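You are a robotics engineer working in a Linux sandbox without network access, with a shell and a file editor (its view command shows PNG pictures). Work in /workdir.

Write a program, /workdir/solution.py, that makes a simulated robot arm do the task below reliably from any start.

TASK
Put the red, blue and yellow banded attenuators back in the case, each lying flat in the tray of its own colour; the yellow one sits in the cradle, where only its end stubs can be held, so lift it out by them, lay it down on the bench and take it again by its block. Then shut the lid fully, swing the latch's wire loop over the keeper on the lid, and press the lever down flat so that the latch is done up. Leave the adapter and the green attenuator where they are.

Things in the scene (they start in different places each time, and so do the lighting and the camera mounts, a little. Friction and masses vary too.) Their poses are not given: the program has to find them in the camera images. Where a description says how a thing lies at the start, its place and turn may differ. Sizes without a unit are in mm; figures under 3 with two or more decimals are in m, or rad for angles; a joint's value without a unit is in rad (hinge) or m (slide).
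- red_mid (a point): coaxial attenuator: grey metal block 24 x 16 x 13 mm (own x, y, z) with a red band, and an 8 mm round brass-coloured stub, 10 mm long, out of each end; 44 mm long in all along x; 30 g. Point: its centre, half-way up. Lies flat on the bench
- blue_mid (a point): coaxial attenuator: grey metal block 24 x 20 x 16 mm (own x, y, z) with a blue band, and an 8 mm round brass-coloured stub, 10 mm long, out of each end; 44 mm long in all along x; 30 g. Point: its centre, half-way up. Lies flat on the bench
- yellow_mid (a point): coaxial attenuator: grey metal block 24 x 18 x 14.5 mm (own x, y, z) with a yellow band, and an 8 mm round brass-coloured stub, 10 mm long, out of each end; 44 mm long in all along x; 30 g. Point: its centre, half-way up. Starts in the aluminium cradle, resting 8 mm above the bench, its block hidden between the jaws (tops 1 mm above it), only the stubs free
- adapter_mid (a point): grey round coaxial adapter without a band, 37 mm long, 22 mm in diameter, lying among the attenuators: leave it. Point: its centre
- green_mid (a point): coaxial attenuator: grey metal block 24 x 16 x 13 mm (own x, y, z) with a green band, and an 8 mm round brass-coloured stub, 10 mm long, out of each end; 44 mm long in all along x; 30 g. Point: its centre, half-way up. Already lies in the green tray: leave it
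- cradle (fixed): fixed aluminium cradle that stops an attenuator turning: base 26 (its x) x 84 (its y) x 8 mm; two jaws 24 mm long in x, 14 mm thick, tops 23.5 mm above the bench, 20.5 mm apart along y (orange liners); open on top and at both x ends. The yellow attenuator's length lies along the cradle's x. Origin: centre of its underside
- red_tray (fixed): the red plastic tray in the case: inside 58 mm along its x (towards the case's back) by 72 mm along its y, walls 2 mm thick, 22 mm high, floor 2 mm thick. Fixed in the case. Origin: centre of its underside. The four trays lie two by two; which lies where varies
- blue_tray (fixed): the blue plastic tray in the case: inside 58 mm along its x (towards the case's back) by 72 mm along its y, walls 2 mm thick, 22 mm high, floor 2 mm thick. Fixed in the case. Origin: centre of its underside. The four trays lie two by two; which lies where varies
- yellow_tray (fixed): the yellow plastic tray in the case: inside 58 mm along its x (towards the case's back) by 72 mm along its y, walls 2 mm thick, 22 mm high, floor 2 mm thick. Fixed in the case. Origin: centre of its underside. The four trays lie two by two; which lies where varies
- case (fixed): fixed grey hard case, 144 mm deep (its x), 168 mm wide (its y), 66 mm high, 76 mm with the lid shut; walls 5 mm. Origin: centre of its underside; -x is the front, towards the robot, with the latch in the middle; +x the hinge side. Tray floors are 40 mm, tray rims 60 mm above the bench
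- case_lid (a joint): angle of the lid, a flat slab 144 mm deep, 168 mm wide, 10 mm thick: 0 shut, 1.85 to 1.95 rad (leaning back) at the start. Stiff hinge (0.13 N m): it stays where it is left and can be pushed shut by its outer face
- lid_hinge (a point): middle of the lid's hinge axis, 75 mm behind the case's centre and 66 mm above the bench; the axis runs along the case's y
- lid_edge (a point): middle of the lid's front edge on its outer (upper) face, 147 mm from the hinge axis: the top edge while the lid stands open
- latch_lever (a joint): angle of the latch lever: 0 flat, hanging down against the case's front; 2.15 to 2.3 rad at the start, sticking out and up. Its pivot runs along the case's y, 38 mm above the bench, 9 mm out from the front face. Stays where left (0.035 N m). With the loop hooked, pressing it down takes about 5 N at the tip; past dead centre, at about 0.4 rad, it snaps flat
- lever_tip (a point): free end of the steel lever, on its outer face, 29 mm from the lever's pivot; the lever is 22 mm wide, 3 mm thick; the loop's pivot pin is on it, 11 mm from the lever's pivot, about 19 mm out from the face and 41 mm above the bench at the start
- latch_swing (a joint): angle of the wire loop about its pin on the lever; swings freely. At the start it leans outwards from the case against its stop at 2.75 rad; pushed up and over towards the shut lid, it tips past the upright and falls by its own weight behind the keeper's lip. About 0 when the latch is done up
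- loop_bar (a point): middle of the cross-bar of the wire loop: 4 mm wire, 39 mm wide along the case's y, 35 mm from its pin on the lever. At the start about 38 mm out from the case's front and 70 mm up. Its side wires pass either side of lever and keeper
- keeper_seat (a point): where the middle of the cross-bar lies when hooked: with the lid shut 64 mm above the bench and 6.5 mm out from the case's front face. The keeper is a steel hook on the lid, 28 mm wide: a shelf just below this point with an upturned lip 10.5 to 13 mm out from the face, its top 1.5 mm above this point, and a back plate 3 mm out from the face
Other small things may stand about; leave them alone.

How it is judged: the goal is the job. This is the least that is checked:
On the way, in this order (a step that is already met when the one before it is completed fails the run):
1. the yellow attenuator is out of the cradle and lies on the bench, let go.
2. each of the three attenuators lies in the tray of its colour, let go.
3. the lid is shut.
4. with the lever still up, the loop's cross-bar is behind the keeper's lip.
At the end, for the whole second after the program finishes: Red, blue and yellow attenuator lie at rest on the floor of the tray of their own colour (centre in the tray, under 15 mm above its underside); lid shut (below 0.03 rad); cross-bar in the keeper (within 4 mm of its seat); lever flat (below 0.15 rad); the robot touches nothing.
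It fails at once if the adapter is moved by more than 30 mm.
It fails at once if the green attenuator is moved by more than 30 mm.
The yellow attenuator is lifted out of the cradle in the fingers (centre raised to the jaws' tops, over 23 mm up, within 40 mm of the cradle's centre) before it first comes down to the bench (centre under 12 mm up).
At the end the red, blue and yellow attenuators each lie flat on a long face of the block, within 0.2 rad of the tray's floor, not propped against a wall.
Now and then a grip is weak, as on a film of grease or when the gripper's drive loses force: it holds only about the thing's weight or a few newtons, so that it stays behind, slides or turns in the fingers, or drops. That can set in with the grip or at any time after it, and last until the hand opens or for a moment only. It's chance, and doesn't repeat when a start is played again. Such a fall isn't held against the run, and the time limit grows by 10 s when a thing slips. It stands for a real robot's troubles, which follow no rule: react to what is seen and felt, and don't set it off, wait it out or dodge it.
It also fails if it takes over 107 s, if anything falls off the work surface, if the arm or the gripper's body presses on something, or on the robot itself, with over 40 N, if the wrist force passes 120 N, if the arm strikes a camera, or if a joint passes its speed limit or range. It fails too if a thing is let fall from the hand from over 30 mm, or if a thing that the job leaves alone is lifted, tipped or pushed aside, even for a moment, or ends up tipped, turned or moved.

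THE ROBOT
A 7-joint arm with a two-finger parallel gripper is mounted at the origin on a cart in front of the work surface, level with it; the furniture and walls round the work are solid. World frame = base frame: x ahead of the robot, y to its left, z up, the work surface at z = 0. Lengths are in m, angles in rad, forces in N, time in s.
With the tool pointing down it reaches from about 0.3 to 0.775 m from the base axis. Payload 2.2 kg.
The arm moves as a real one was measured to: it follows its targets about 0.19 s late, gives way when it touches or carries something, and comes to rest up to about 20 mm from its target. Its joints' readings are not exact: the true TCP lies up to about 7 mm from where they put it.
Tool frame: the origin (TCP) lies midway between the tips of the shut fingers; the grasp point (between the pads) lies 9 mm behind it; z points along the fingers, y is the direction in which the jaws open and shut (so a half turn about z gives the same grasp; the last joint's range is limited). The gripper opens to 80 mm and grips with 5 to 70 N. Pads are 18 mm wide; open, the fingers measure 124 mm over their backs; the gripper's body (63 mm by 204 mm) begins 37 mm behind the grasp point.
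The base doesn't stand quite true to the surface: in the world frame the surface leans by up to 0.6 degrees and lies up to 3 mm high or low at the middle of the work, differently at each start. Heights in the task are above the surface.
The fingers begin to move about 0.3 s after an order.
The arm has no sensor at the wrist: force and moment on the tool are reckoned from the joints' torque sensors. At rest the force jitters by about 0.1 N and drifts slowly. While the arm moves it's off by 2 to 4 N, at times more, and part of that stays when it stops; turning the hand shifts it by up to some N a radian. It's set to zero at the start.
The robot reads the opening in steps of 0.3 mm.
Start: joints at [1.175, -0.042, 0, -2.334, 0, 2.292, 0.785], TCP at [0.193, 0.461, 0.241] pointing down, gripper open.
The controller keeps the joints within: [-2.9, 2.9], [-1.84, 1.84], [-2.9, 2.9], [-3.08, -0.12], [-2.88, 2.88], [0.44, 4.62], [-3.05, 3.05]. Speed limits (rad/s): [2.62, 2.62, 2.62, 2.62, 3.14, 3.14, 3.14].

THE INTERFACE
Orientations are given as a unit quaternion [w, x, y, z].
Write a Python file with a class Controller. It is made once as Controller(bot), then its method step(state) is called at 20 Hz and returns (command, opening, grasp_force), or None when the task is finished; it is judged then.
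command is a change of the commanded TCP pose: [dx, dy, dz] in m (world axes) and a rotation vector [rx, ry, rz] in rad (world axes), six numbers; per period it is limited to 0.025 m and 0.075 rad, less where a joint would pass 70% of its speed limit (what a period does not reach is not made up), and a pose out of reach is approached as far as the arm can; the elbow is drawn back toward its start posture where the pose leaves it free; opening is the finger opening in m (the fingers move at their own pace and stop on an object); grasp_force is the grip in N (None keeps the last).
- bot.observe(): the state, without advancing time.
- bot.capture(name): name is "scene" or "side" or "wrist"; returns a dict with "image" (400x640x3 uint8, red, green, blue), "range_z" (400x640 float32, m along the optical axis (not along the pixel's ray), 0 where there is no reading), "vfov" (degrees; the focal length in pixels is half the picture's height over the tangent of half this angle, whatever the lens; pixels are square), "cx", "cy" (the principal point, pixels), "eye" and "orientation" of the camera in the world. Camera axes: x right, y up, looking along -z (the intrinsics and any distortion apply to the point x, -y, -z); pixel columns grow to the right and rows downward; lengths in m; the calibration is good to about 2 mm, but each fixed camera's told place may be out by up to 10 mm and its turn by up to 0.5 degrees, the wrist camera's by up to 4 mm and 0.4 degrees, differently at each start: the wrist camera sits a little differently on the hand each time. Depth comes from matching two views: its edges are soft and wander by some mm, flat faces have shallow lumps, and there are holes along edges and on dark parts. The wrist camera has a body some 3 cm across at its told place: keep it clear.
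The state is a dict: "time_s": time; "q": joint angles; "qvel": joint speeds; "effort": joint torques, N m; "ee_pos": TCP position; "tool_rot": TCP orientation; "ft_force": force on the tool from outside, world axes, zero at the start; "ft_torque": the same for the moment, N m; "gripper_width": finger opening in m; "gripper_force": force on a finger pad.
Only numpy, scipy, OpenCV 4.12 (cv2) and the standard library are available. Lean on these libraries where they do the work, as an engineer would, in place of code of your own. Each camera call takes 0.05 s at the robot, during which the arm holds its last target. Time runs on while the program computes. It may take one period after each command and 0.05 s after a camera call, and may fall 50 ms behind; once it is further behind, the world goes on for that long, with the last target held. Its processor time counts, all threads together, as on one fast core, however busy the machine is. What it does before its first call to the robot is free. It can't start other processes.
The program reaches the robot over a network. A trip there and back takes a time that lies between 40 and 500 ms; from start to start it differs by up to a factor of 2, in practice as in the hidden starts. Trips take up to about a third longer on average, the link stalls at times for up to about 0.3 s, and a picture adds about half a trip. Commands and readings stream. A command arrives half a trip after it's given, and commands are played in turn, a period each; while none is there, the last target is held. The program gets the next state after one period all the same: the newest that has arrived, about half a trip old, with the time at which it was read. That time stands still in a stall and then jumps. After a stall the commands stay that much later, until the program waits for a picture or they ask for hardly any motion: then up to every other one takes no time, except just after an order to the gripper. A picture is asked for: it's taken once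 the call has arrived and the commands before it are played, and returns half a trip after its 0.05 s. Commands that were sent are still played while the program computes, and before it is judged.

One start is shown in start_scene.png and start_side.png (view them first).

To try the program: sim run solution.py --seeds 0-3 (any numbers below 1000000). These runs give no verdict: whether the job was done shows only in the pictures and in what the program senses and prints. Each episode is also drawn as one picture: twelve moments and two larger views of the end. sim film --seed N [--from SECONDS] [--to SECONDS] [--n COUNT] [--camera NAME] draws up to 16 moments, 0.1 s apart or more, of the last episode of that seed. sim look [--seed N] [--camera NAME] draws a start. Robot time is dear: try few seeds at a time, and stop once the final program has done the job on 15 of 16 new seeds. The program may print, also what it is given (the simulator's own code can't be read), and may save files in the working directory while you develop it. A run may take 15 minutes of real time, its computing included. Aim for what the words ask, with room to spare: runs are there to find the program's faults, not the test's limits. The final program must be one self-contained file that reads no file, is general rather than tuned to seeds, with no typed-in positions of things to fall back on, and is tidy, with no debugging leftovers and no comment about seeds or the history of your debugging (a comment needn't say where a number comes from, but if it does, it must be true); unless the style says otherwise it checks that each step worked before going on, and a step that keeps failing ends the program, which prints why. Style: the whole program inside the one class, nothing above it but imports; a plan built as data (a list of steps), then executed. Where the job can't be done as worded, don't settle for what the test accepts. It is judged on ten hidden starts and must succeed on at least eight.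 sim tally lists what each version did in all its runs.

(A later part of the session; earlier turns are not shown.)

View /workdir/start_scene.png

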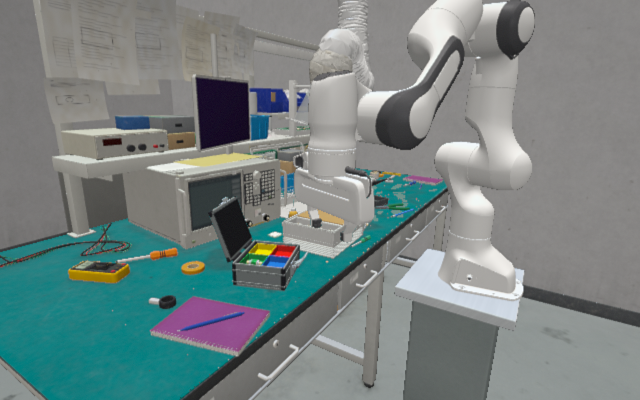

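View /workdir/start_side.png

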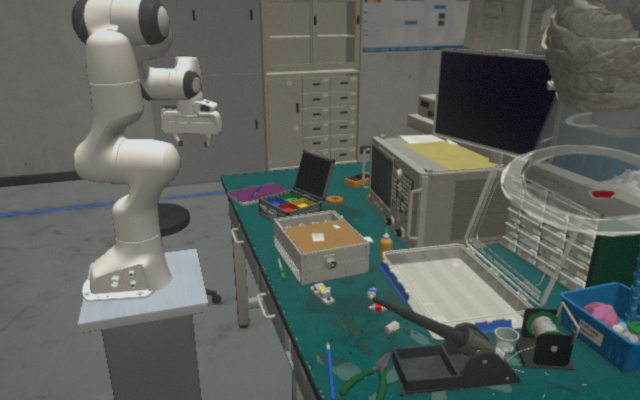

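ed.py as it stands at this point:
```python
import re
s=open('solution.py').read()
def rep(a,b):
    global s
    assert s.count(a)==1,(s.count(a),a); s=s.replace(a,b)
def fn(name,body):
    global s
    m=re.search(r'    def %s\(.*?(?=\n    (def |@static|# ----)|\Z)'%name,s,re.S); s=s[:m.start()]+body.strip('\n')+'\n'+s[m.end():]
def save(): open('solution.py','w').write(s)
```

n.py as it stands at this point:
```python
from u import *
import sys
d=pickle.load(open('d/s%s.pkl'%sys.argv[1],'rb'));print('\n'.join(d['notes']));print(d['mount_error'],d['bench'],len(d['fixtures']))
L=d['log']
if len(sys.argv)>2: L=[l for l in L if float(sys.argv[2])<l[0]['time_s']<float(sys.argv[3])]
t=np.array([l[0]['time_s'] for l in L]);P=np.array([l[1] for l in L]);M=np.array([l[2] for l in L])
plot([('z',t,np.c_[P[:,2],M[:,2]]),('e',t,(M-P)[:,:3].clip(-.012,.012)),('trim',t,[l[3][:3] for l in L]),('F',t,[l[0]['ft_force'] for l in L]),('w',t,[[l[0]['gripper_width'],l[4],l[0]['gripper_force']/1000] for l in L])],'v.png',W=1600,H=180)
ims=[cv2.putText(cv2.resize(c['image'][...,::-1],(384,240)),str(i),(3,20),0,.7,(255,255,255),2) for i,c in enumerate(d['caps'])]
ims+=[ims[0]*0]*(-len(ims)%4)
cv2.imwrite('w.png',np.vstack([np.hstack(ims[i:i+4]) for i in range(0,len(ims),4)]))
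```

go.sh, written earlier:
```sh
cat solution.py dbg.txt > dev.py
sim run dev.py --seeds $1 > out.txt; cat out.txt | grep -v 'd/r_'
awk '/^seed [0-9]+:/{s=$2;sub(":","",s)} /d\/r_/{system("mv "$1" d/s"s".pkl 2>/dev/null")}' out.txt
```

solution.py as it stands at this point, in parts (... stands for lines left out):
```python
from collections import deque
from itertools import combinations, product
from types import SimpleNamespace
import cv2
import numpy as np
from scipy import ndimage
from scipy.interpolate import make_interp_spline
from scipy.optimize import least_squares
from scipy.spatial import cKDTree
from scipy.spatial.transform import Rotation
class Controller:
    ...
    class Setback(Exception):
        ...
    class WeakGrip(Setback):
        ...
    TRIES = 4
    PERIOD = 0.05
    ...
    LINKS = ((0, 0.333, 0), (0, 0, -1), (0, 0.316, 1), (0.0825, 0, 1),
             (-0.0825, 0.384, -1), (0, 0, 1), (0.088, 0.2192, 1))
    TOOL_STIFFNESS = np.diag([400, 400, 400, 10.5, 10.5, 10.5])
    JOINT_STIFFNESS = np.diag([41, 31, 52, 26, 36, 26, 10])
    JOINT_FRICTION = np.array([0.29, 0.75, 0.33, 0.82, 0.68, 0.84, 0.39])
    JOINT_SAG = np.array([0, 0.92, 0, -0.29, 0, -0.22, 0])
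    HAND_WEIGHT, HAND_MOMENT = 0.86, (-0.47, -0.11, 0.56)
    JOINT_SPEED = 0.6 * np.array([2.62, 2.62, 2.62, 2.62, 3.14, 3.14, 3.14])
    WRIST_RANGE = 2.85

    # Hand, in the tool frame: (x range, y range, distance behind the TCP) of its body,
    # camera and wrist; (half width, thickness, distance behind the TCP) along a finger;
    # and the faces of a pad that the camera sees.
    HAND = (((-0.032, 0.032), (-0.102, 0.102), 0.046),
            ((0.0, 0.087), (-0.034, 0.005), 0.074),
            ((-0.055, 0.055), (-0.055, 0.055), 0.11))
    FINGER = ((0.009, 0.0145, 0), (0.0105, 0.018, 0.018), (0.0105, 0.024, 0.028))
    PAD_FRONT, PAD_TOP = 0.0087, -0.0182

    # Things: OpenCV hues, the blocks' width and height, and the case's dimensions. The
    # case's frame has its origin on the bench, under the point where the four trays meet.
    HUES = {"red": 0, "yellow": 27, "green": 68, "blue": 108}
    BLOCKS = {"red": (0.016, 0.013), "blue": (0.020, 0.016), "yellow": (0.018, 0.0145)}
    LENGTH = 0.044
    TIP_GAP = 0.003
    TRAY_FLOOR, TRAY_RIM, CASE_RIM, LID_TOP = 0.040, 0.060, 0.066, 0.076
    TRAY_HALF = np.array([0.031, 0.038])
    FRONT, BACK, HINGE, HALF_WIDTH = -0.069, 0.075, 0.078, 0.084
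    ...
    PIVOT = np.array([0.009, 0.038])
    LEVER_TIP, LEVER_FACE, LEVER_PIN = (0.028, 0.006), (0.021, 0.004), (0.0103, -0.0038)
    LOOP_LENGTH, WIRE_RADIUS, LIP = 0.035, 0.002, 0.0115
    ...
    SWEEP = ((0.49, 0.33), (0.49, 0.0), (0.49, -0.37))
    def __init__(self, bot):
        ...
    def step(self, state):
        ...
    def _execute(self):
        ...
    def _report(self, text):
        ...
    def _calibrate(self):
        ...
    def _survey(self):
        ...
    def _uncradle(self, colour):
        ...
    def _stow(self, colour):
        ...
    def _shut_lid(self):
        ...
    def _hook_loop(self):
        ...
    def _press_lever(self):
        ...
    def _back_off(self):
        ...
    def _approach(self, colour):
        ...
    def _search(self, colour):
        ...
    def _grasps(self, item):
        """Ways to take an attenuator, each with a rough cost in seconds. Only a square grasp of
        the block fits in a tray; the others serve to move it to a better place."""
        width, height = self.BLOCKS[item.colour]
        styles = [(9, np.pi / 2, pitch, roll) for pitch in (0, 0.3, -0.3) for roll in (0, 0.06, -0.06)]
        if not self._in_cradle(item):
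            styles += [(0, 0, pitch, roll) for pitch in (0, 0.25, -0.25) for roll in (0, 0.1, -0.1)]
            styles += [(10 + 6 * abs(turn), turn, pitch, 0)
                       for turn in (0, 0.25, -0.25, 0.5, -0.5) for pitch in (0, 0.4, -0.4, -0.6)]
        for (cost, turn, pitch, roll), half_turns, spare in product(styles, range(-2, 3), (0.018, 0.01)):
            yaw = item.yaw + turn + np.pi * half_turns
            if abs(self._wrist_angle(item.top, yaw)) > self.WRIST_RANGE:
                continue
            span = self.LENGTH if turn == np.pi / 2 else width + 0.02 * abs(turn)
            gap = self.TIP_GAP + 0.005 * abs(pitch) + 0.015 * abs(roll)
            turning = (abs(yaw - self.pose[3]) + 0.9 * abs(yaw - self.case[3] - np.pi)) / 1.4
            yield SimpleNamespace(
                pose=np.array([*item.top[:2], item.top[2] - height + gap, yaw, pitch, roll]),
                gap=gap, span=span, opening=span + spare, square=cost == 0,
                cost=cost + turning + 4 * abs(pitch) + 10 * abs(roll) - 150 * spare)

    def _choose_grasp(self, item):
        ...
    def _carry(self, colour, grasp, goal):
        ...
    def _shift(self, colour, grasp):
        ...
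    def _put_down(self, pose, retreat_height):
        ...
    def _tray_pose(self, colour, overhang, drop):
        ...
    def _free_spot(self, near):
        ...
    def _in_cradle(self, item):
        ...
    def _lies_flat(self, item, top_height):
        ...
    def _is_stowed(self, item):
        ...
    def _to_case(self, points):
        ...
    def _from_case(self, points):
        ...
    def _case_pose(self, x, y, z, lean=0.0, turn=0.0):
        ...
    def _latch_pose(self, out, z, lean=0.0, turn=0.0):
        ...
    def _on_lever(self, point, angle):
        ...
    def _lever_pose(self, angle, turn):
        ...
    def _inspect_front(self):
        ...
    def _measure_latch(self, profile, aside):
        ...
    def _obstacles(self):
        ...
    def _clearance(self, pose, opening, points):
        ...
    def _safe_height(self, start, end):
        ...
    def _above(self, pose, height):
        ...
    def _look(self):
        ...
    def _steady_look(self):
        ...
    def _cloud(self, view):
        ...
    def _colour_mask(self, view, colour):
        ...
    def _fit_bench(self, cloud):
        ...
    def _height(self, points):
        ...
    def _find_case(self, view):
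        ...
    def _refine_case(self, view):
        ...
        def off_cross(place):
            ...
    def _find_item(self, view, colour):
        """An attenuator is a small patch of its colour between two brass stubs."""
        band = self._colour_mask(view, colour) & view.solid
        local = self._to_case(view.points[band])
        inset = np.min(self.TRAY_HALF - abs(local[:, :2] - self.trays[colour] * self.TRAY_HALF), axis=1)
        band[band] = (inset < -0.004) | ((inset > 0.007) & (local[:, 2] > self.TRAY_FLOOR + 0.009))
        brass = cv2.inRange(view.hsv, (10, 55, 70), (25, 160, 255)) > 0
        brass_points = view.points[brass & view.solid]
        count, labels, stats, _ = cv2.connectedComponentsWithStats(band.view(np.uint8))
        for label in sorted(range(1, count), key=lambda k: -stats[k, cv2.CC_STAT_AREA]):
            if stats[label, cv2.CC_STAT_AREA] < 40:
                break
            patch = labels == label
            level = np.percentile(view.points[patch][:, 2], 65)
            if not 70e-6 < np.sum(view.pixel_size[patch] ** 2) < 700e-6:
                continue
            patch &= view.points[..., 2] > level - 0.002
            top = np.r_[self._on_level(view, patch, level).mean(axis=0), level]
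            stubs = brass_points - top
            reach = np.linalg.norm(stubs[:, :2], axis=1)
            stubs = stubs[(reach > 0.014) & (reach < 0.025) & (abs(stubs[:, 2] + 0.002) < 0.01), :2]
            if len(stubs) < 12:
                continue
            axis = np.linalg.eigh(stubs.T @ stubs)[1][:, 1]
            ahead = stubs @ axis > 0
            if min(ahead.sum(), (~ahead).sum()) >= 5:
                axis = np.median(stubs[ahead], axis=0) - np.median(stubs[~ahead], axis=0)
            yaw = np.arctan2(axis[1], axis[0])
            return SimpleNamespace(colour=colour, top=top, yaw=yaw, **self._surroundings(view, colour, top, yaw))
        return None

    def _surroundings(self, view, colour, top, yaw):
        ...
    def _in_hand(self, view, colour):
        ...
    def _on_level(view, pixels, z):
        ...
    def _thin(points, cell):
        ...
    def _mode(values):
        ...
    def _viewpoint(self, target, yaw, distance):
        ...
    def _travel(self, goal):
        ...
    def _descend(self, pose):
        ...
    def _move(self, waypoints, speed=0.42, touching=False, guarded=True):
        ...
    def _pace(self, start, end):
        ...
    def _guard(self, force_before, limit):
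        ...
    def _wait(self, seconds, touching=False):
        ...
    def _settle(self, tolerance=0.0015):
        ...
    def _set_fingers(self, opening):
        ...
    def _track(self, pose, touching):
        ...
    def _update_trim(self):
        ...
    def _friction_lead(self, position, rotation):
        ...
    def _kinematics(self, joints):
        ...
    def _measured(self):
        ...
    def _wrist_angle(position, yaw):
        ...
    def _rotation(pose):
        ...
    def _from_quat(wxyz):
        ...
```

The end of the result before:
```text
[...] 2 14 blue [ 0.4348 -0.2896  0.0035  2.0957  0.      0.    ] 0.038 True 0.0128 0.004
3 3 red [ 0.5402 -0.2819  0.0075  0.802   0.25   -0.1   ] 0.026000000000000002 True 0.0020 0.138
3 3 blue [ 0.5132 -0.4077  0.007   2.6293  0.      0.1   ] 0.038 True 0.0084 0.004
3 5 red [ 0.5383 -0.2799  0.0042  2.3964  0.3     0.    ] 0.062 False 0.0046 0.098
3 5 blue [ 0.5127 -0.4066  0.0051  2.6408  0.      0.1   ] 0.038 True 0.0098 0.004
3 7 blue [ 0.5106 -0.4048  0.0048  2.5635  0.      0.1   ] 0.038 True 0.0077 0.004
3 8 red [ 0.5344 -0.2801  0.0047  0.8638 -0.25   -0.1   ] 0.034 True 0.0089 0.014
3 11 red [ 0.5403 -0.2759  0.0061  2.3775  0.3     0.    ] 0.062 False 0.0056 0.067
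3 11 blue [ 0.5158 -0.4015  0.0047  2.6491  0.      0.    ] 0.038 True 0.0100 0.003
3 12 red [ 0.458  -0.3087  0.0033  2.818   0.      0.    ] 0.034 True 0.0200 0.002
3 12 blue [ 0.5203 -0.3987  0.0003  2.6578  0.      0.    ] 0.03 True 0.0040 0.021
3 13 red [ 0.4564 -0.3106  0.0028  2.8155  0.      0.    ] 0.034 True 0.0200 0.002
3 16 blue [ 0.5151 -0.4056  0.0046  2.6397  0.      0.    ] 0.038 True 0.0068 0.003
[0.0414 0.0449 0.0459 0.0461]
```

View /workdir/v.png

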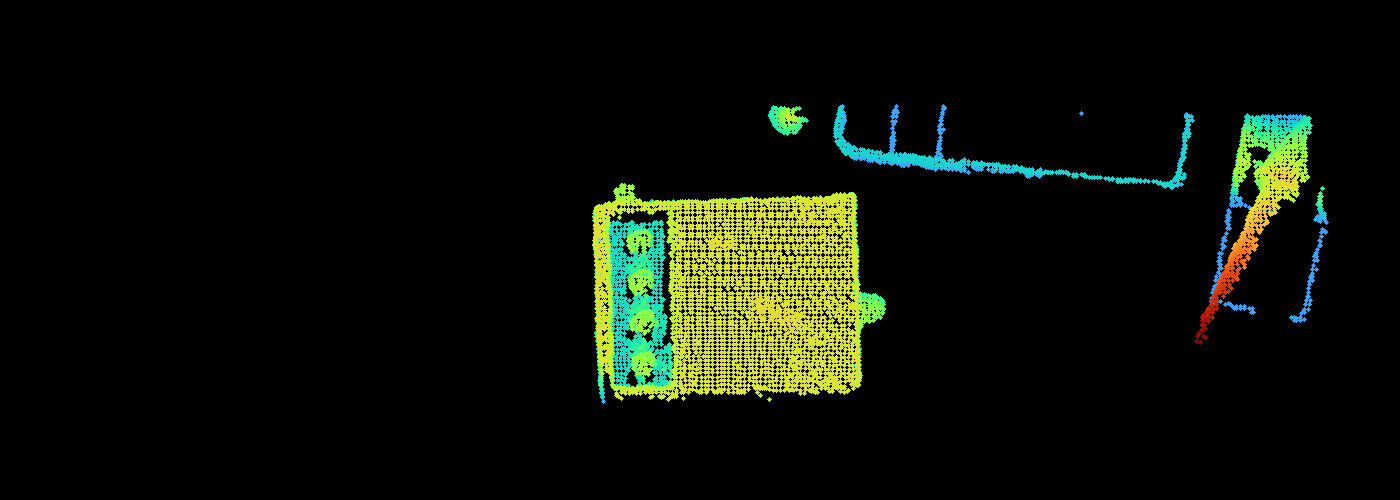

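```bash
cd /workdir; cat > e3.py <<'E'
from ed import *
rep("((-0.055, 0.055), (-0.055, 0.055), 0.11)","((-0.047, 0.047), (-0.047, 0.047), 0.11)")
rep("gap = self.TIP_GAP + 0.005 * abs(pitch) + 0.015 * abs(roll)","gap = max(self.TIP_GAP, 0.002 + 0.006 * abs(pitch) + 0.02 * abs(roll))")
rep('''            stubs = brass_points - top
''','''            if np.percentile(np.linalg.norm(view.points[patch] - top, axis=1), 95) > 0.016:
                continue
            stubs = brass_points - top
''')
rep('''            if len(stubs) < 12:
                continue
            axis = np.linalg.eigh(stubs.T @ stubs)[1][:, 1]
            ahead = stubs @ axis > 0
            if min(ahead.sum(), (~ahead).sum()) >= 5:
                axis = np.median(stubs[ahead], axis=0) - np.median(stubs[~ahead], axis=0)
''','''            ahead = stubs @ np.linalg.eigh(stubs.T @ stubs)[1][:, 1] > 0
            if min(ahead.sum(), (~ahead).sum()) < 4:
                continue
            axis = np.median(stubs[ahead], axis=0) - np.median(stubs[~ahead], axis=0)
''')
save()
E
python3 e3.py; cat > s.sh <<'E'
for i in $*; do echo "== $i"; python3 n.py $i | grep -vE 'case True|done: (cal|sur)' | sed -E 's/array|[()]//g; s/ +/ /g' | awk '/settled/{sub(/\] \[.*/,"]")} !/#3 item/{print}'; done
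E
sh go.sh 4-7; sh s.sh 4 5 6 7
```

```text
seed 4: ran (77.13 s, 0.21 s of it while the program computed)
  peaks (forces smoothed over 0.04 s; joint_speed as a share of its limit): {'wrist_N': 14.03, 'joint_speed': 0.64}
  printed:
     75.2 s  done: press the lever
seed 5: ran (63.38 s, 0.68 s of it while the program computed)
  peaks (forces smoothed over 0.04 s; joint_speed as a share of its limit): {'wrist_N': 11.29, 'joint_speed': 0.64}
  printed:
     61.6 s  done: press the lever
seed 6: ran (71.04 s, 0.18 s of it while the program computed)
  peaks (forces smoothed over 0.04 s; joint_speed as a share of its limit): {'wrist_N': 14.9, 'joint_speed': 0.64}
  printed:
     69.1 s  done: press the lever
seed 7: ran (71.96 s, 0.18 s of it while the program computed)
  peaks (forces smoothed over 0.04 s; joint_speed as a share of its limit): {'wrist_N': 13.15, 'joint_speed': 0.64}
  printed:
     42.0 s  could not stow the blue attenuator: it slipped out of the fingers
     70.2 s  done: press the lever
seed 4 drawn, picture: /workdir/pics/film_18_4.png
seed 5 drawn, picture: /workdir/pics/film_18_5.png
seed 6 drawn, picture: /workdir/pics/film_18_6.png
seed 7 drawn, picture: /workdir/pics/film_18_7.png
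4 run
== 4
 5.2 #3 grasp [ 0.399 -0.2598 0.0181 1.6447 0. 0. ] 0.062 False room 0.0139
 7.5 #4 item yellow [ 0.3989, -0.2575, 0.029 ], -3.058, 'tilt 0.02 h 0.0218', True, [-0.2199, -0.5324, -0.0158]
 7.5 #4 grasp [ 0.3989 -0.2575 0.0175 1.6544 0. 0. ] 0.062 False room 0.0119
 9.2 #4 settled 0.40 [-0.0014 -0.0008 -0.0007 0.0029 -0.0012 0.0055]
 12.5 #4 settled 0.44 [-0.0012 -0.001 0.0005 0.0011 0.0015 0.0005]
 14.0 #5 item yellow [ 0.465 , -0.304 , 0.0211], 2.837, 'tilt 0.01 h 0.0137', False, [-0.1646, -0.5913, -0.0237]
 14.0 #5 done: lay the yellow attenuator on the bench
 14.0 #5 grasp [ 0.465 -0.304 0.0096 2.8375 0. 0. ] 0.036 True room 0.0133
 16.1 #6 item yellow [ 0.4645, -0.305 , 0.0209], 2.828, 'tilt 0.05 h 0.0135', False, [-0.1652, -0.5922, -0.024 ]
 16.1 #6 grasp [ 0.4645 -0.305 0.0094 2.8283 0. 0. ] 0.036 True room 0.0141
 17.8 #6 settled 0.39 [-0.0014 0.0011 -0.001 0.0021 -0.0047 -0.0049]
 21.6 #7 in hand [0.0003 0.0065]
 23.3 #7 settled 0.27 [-0.0011 0.0003 -0.0015 -0.0016 -0.014 -0.0057]
 25.0 #8 item yellow [0.5085, 0.3081, 0.0597], -2.964, 'tilt 0.02 h 0.0558', False, [ 0.0034, -0. , 0.0151]
 25.0 #8 done: stow the yellow attenuator
 25.0 #8 grasp [ 0.5327 -0.3803 0.0109 0.9843 0. -0.1 ] 0.034 True room 0.0113
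 27.9 #9 item red [ 0.5337, -0.3758, 0.0204], 0.981, 'tilt 0.03 h 0.0127', False, [-0.0591, -0.597 , -0.0242]
 27.9 #9 grasp [ 0.5337 -0.3758 0.0114 0.9807 0. -0.1 ] 0.034 True room 0.0093
 29.7 #9 settled 0.57 [-0.0013 0.0009 -0.0004 0.0013 0.0088 0.0051]
 33.6 #10 in hand [0.0008 0.0073]
 35.5 #10 settled 0.33 [-0.0013 0.001 -0.0007 -0.0025 -0.0128 -0.0077]
 37.1 #11 item red [0.4631, 0.2202, 0.0582], -2.934, 'tilt 0.02 h 0.0538', False, [ 0.0021, -0.0013, 0.014 ]
 37.1 #11 done: stow the red attenuator
 37.1 #11 grasp [ 0.4685 -0.4368 0.0115 1.2206 0. 0. ] 0.062 False room 0.0167
 39.7 #12 item blue [ 0.4703, -0.4353, 0.0237], 2.777, 'tilt 0.05 h 0.0156', False, [-0.1334, -0.7186, -0.0206]
 39.7 #12 grasp [ 0.4703 -0.4353 0.0107 1.2061 0. 0. ] 0.062 False room 0.0188
 41.7 #12 settled 0.53 [ 0.0005 0.0002 -0.0015 0.0001 0.0075 0.0083]
 45.5 #12 settled 0.77 [-0.0014 0.0001 0.0014 -0.0035 -0.0005 0.0018]
 47.2 #13 item blue [ 0.4625, -0.3649, 0.0229], 2.781, 'tilt 0.01 h 0.0151', False, [-0.1257, -0.6482, -0.0213]
 47.2 #13 grasp [ 0.4625 -0.3649 0.0099 2.7812 0. 0. ] 0.038 True room 0.0200
 49.3 #14 item blue [ 0.4618, -0.3662, 0.0225], 2.755, 'tilt 0.03 h 0.0147', False, [-0.1266, -0.6493, -0.0217]
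 49.3 #14 grasp [ 0.4618 -0.3662 0.0095 2.7549 0. 0. ] 0.038 True room 0.0200
 51.1 #14 settled 0.48 [-0.0014 0.0012 0.0002 -0.0001 -0.0019 -0.0072]
 54.8 #15 in hand [-0.0004 0.007 ]
 56.5 #15 settled 0.36 [-0.0007 0.0009 -0.0011 -0.0012 -0.0127 -0.0059]
 58.5 #16 item blue [0.4469, 0.2953, 0.0613], -2.936, 'tilt 0.02 h 0.0573', False, [ 0.0032, -0.0012, 0.016 ]
 58.5 #16 done: stow the blue attenuator
 63.9 #17 latch front -0.0681 lever 2.28 loop 0.45 bar 0.0326
 63.9 #17 done: shut the lid
 66.0 #17 settled 0.90 [-0.0018 0.0006 -0.0005 0.0013 -0.005 -0.0005]
 68.7 #18 latch front -0.0681 lever 2.29 loop -0.38 bar 0.0043
 68.7 #18 done: hook the loop
 70.7 #18 settled 0.76 [-0.0004 -0.0015 -0.0011 -0.0027 -0.0008 -0.002 ]
 75.2 #19 latch front -0.0682 lever 0.02 loop 0.11 bar 0.0074
 75.2 #19 done: press the lever
[-0.0011 0.0013 -0.003 ] [-0.0021 -0.0057 0.0066] 7990
== 5
 5.0 #3 grasp [ 0.3779 -0.2352 0.0139 0.8888 -0.3 0. ] 0.062 False room 0.0097
 6.8 #4 item yellow [ 0.3775, -0.237 , 0.0223], 2.471, 'tilt 0.01 h 0.0216', True, [-0.2348, -0.5758, -0.0222]
 6.8 #4 grasp [ 0.3775 -0.237 0.0116 0.9005 -0.3 0. ] 0.062 False room 0.0200
 8.1 #4 settled 0.20 [-0.0009 0.0005 -0.0005 0.0004 0.0043 0.0095]
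 11.1 #4 settled 0.35 [-0.0015 0.0011 -0. -0.0057 0.0011 0.0033]
 12.7 #5 item yellow [ 0.4131, -0.3027, 0.0137], 2.468, 'tilt 0.01 h 0.0130', False, [-0.2192, -0.6489, -0.0307]
 12.7 #5 done: lay the yellow attenuator on the bench
 12.7 #5 grasp [ 0.4131 -0.3027 0.0022 2.4682 0. 0. ] 0.036 True room 0.0200
 14.7 #6 item yellow [ 0.4138, -0.3026, 0.014 ], 2.452, 'tilt 0.02 h 0.0133', False, [-0.2185, -0.649 , -0.0304]
 14.7 #6 grasp [ 0.4138 -0.3026 0.0025 2.4519 0. 0. ] 0.036 True room 0.0200
 16.2 #6 settled 0.39 [-0.001 0.0002 -0.0002 -0.0011 -0.0036 -0.0013]
 20.0 #7 in hand [0.0031 0.0057]
 21.5 #7 settled 0.20 [-0.0015 0.001 -0.0012 -0.0013 -0.0111 -0.0047]
 22.9 #8 item yellow [0.4392, 0.3836, 0.06 ], -2.858, 'tilt 0.01 h 0.0566', False, [ 0.0046, -0.0001, 0.015 ]
 22.9 #8 done: stow the yellow attenuator
 22.9 #8 grasp [ 0.5769 -0.2499 0.0037 1.3402 0. -0.1 ] 0.026000000000000002 True room -0.0007
 25.6 #9 item red [ 0.5758, -0.2441, 0.0145], 1.345, 'tilt 0.03 h 0.0124', False, [-0.1051, -0.5648, -0.0305]
 25.6 #9 grasp [ 0.5758 -0.2441 0.007 1.3454 -0.25 -0.1 ] 0.026000000000000002 True room 0.0015
 27.7 #9 settled 0.20 [-0.0008 0.0014 -0.001 -0.007 -0.0041 0.0016]
 31.3 #10 in hand [0.0003 0.0112]
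 32.8 #10 settled 0.14 [-0.0013 0.0005 0.0008 -0.0042 -0.0099 -0.0046]
 34.4 #11 item red [0.5213, 0.3269, 0.0585], -2.858, 'tilt 0.06 h 0.0547', False, [ 0.0028, -0.0015, 0.0142]
 34.4 #11 done: stow the red attenuator
 34.4 #11 grasp [ 0.5173 -0.4399 0.005 1.6866 0. -0.1 ] 0.038 True room 0.0086
 37.2 #12 item blue [ 0.5187, -0.4372, 0.016 ], 1.67, 'tilt 0.01 h 0.0150', False, [-0.1584, -0.7323, -0.0283]
 37.2 #12 grasp [ 0.5187 -0.4372 0.004 1.6703 0. -0.1 ] 0.038 True room 0.0111
 38.9 #12 settled 0.25 [-0.0008 0.0004 -0.0004 0.0032 0.0044 0.0133]
 42.7 #13 in hand [0.0043 0.0092]
 44.2 #13 settled 0.34 [-0.0012 0.0006 -0.0008 -0.0018 -0.0093 -0.0041]
 45.7 #14 item blue [0.4602, 0.3092, 0.0609], -2.844, 'tilt 0.02 h 0.0576', False, [ 0.0021, -0.0004, 0.0161]
 45.7 #14 done: stow the blue attenuator
 50.8 #15 latch front -0.0693 lever 2.32 loop 0.44 bar 0.0319
 50.8 #15 done: shut the lid
 52.6 #15 settled 0.67 [-0.0018 0.0003 -0.001 -0.0019 -0.0038 -0.001 ]
 55.4 #16 latch front -0.0692 lever 2.30 loop -0.38 bar 0.0042
 55.4 #16 done: hook the loop
 57.2 #16 settled 0.50 [-0.0015 -0.0018 -0.0013 0.0142 0. 0.0021]
 61.6 #17 latch front -0.0694 lever 0.01 loop 0.13 bar 0.0078
 61.6 #17 done: press the lever
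[-0.0003 0.0027 -0.001 ] [ 0.0071 0.0036 -0.0011] 8500
== 6
 5.3 #3 grasp [ 0.3772 -0.3271 0.0169 1.222 0. 0. ] 0.062 False room 0.0200
 7.2 #4 item yellow [ 0.3786, -0.3257, 0.0278], 2.803, 'tilt 0.00 h 0.0227', True, [-0.3349, -0.6626, -0.0163]
 7.2 #4 grasp [ 0.3786 -0.3257 0.0163 1.2323 0. 0. ] 0.062 False room 0.0200
 8.8 #4 settled 0.40 [-0.0015 -0.0003 -0.0002 0.005 0.0016 0.0049]
 11.8 #4 settled 0.34 [-0.0014 0.0006 0.0013 -0.0017 -0.0032 0.0009]
 13.5 #5 item yellow [ 0.4444, -0.3343, 0.0196], 2.8, 'tilt 0.01 h 0.0146', False, [-0.2754, -0.6918, -0.0245]
 13.5 #5 done: lay the yellow attenuator on the bench
 13.5 #5 grasp [ 0.4444 -0.3343 0.0081 2.8002 0. 0. ] 0.036 True room 0.0200
 15.8 #6 item yellow [ 0.4438, -0.335 , 0.0192], 2.784, 'tilt 0.04 h 0.0143', False, [-0.2762, -0.6922, -0.0249]
 15.8 #6 grasp [ 0.4438 -0.335 0.0077 2.7835 0. 0. ] 0.036 True room 0.0200
 17.7 #6 settled 0.44 [-0.0015 0.001 0.0008 0.0032 -0.0032 -0.0017]
 22.0 #7 in hand [-0.0005 0.0013]
 24.6 #7 settled 0.98 [ 0.0026 0.0024 0.003 0.002 0.005 -0.0025]
 26.4 #8 item yellow [0.4857, 0.4111, 0.0604], -2.812, 'tilt 0.02 h 0.0573', False, [ 0.0041, -0.0003, 0.015 ]
 26.4 #8 done: stow the yellow attenuator
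 26.4 #8 grasp [ 0.5016 -0.4067 0.008 0.3296 0. 0. ] 0.034 True room 0.0073
 29.7 #9 item red [ 0.5037, -0.405 , 0.0185], -2.819, 'tilt 0.05 h 0.0135', False, [-0.1842, -0.7013, -0.0269]
 29.7 #9 grasp [ 0.5037 -0.405 0.0085 0.3221 0. 0. ] 0.034 True room 0.0090
 31.4 #9 settled 0.21 [-0.0013 0.0002 -0.0002 0.0025 0.0131 0.0029]
 35.9 #10 in hand [-0.0001 0.001 ]
 37.7 #10 settled 0.36 [-0.001 0.0006 0.0013 -0.0012 -0.0067 -0.0072]
 39.6 #11 item red [0.4504, 0.3167, 0.0588], -2.801, 'tilt 0.03 h 0.0554', False, [ 0.002 , -0.0013, 0.0138]
 39.6 #11 done: stow the red attenuator
 39.6 #11 grasp [ 0.5614 -0.2842 0.0074 1.1036 0. -0.1 ] 0.03 True room 0.0070
 42.5 #12 item blue [ 0.5623, -0.2806, 0.0212], 1.126, 'tilt 0.03 h 0.0166', False, [-0.1524, -0.602 , -0.0239]
 42.5 #12 grasp [ 0.5623 -0.2806 0.0092 1.1257 0. -0.1 ] 0.03 True room 0.0075
 44.1 #12 settled 0.56 [-0.0014 -0.0001 -0.0002 0.0013 0.0072 0.0035]
 48.2 #13 in hand [0.0006 0.0013]
 50.9 #13 settled 0.98 [ 0.0026 0.0016 0.0037 0.0012 0.0043 -0.0021]
 52.8 #14 item blue [0.5116, 0.3373, 0.0616], -2.815, 'tilt 0.03 h 0.0584', False, [ 0.0039, -0.0018, 0.0169]
 52.8 #14 done: stow the blue attenuator
 57.9 #15 latch front -0.0683 lever 2.34 loop 0.46 bar 0.0325
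 57.9 #15 done: shut the lid
 60.1 #15 settled 1.01 [-0.001 0.0002 -0.0021 -0.0013 -0.0022 -0.0013]
 62.8 #16 latch front -0.0683 lever 2.33 loop -0.36 bar 0.0046
 62.8 #16 done: hook the loop
 64.6 #16 settled 0.62 [-0.0017 -0.002 -0.0017 -0.0031 -0.0025 -0.0024]
 69.1 #17 latch front -0.0683 lever 0.03 loop 0.13 bar 0.0082
 69.1 #17 done: press the lever
[ 0.0001 -0.0012 0.0022] [-0.0022 -0.0024 0.0051] 8385
== 7
 5.1 #3 grasp [ 0.4521 -0.3254 0.0148 1.5488 0. 0. ] 0.062 False room 0.0200
 7.2 #4 item yellow [ 0.4534, -0.3221, 0.0247], 3.131, 'tilt 0.01 h 0.0206', True, [-0.2318, -0.5287, -0.0227]
 7.2 #4 grasp [ 0.4534 -0.3221 0.0132 1.5605 0. 0. ] 0.062 False room 0.0200
 8.7 #4 settled 0.35 [-0.0013 -0.0003 -0.0008 0.0001 -0.0012 0.0043]
 12.2 #4 settled 0.87 [-0.0014 0. 0.0003 -0.0058 0.0001 0.0007]
 14.1 #5 item yellow [ 0.3738, -0.2992, 0.0161], 2.749, 'tilt 0.01 h 0.0125', False, [-0.3026, -0.4856, -0.0313]
 14.1 #5 done: lay the yellow attenuator on the bench
 14.1 #5 grasp [ 0.3738 -0.2992 0.0046 2.7492 0. 0. ] 0.036 True room 0.0200
 16.3 #6 item yellow [ 0.3733, -0.2992, 0.016 ], 2.748, 'tilt 0.04 h 0.0124', False, [-0.3031, -0.4855, -0.0314]
 16.3 #6 grasp [ 0.3733 -0.2992 0.0045 2.7475 0. 0. ] 0.036 True room 0.0200
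 17.7 #6 settled 0.25 [-0.0011 0.0008 -0.0011 0.0022 -0.0065 -0.006 ]
 21.4 #7 in hand [0.0005 0.0059]
 23.8 #7 settled 0.99 [ 0.0033 0.0014 0.0017 0.0016 0.0019 -0.0018]
 25.7 #8 item yellow [0.5422, 0.2511, 0.0619], -2.858, 'tilt 0.04 h 0.0553', False, [ 0.0045, -0.001 , 0.016 ]
 25.7 #8 done: stow the yellow attenuator
 25.7 #8 grasp [ 0.545 -0.2569 0.0066 1.9839 0. -0.1 ] 0.034 True room 0.0073
 28.1 #9 item red [ 0.5463, -0.2518, 0.0168], 2.002, 'tilt 0.03 h 0.0118', False, [-0.0662, -0.5621, -0.0291]
 28.1 #9 grasp [ 0.5463 -0.2518 0.0078 2.0016 0. -0.1 ] 0.034 True room 0.0078
 29.7 #9 settled 0.38 [-0.0013 0.0006 -0.0007 0.0019 0.0003 0.0056]
 33.1 #10 in hand [0.0003 0.0037]
 34.6 #10 settled 0.20 [-0.0014 0.0008 0.0015 -0.0018 -0.0075 -0.006 ]
 36.2 #11 item red [0.457 , 0.3071, 0.0598], -2.866, 'tilt 0.04 h 0.0537', False, [ 0.0012, -0.0013, 0.0127]
 36.2 #11 done: stow the red attenuator
 36.2 #11 grasp [ 0.523 -0.3735 0.0073 1.1235 0. -0.1 ] 0.038 True room 0.0113
 38.8 #12 item blue [ 0.5251, -0.369 , 0.0193], 1.109, 'tilt 0.04 h 0.0148', False, [-0.1768, -0.6708, -0.0278]
 38.8 #12 grasp [ 0.5251 -0.369 0.0073 1.1093 0. -0.1 ] 0.038 True room 0.0113
 40.5 #12 settled 0.51 [ 0.0001 -0.0003 -0.0014 0.0014 0.0097 0.0041]
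 42.0 #12 could not stow the blue attenuator: it slipped out of the fingers
 43.2 #13 item blue [ 0.5334, -0.3761, 0.0192], 1.109, 'tilt 0.09 h 0.0147', False, [-0.1708, -0.6799, -0.0279]
 43.2 #13 grasp [ 0.5334 -0.3761 0.0072 1.1094 0. -0.1 ] 0.038 True room 0.0087
 44.4 #14 item blue [ 0.5341, -0.3738, 0.0189], 1.113, 'tilt 0.02 h 0.0144', False, [-0.1694, -0.6779, -0.0282]
 44.4 #14 grasp [ 0.5341 -0.3738 0.0069 1.1135 0. -0.1 ] 0.038 True room 0.0089
 46.0 #14 settled 0.34 [-0.0008 0.0011 -0.0007 -0.0029 -0.003 0.0019]
 49.9 #15 in hand [-0.0003 0.005 ]
 52.4 #15 settled 1.00 [ 0.0032 0.0022 0.0018 0.0016 0.0052 -0.0021]
 54.1 #16 item blue [0.5207, 0.3252, 0.0638], -2.868, 'tilt 0.04 h 0.0571', False, [ 0.0041, -0.0007, 0.0171]
 54.1 #16 done: stow the blue attenuator
 59.1 #17 latch front -0.0681 lever 2.16 loop 0.53 bar 0.0353
 59.1 #17 done: shut the lid
 61.3 #17 settled 0.96 [-0.0016 0.0007 -0.0019 0.0009 -0.0039 -0.0011]
 64.2 #18 latch front -0.0682 lever 2.16 loop -0.39 bar 0.0044
 64.2 #18 done: hook the loop
 65.9 #18 settled 0.49 [-0.0015 -0.0018 -0.0018 -0.0008 -0.0026 -0.0012]
 70.2 #19 latch front -0.0683 lever 0.00 loop 0.13 bar 0.0077
 70.2 #19 done: press the lever
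[-0.0025 -0.0003 0.001 ] [0.0068 0.0033 0.002 ] 8528
```

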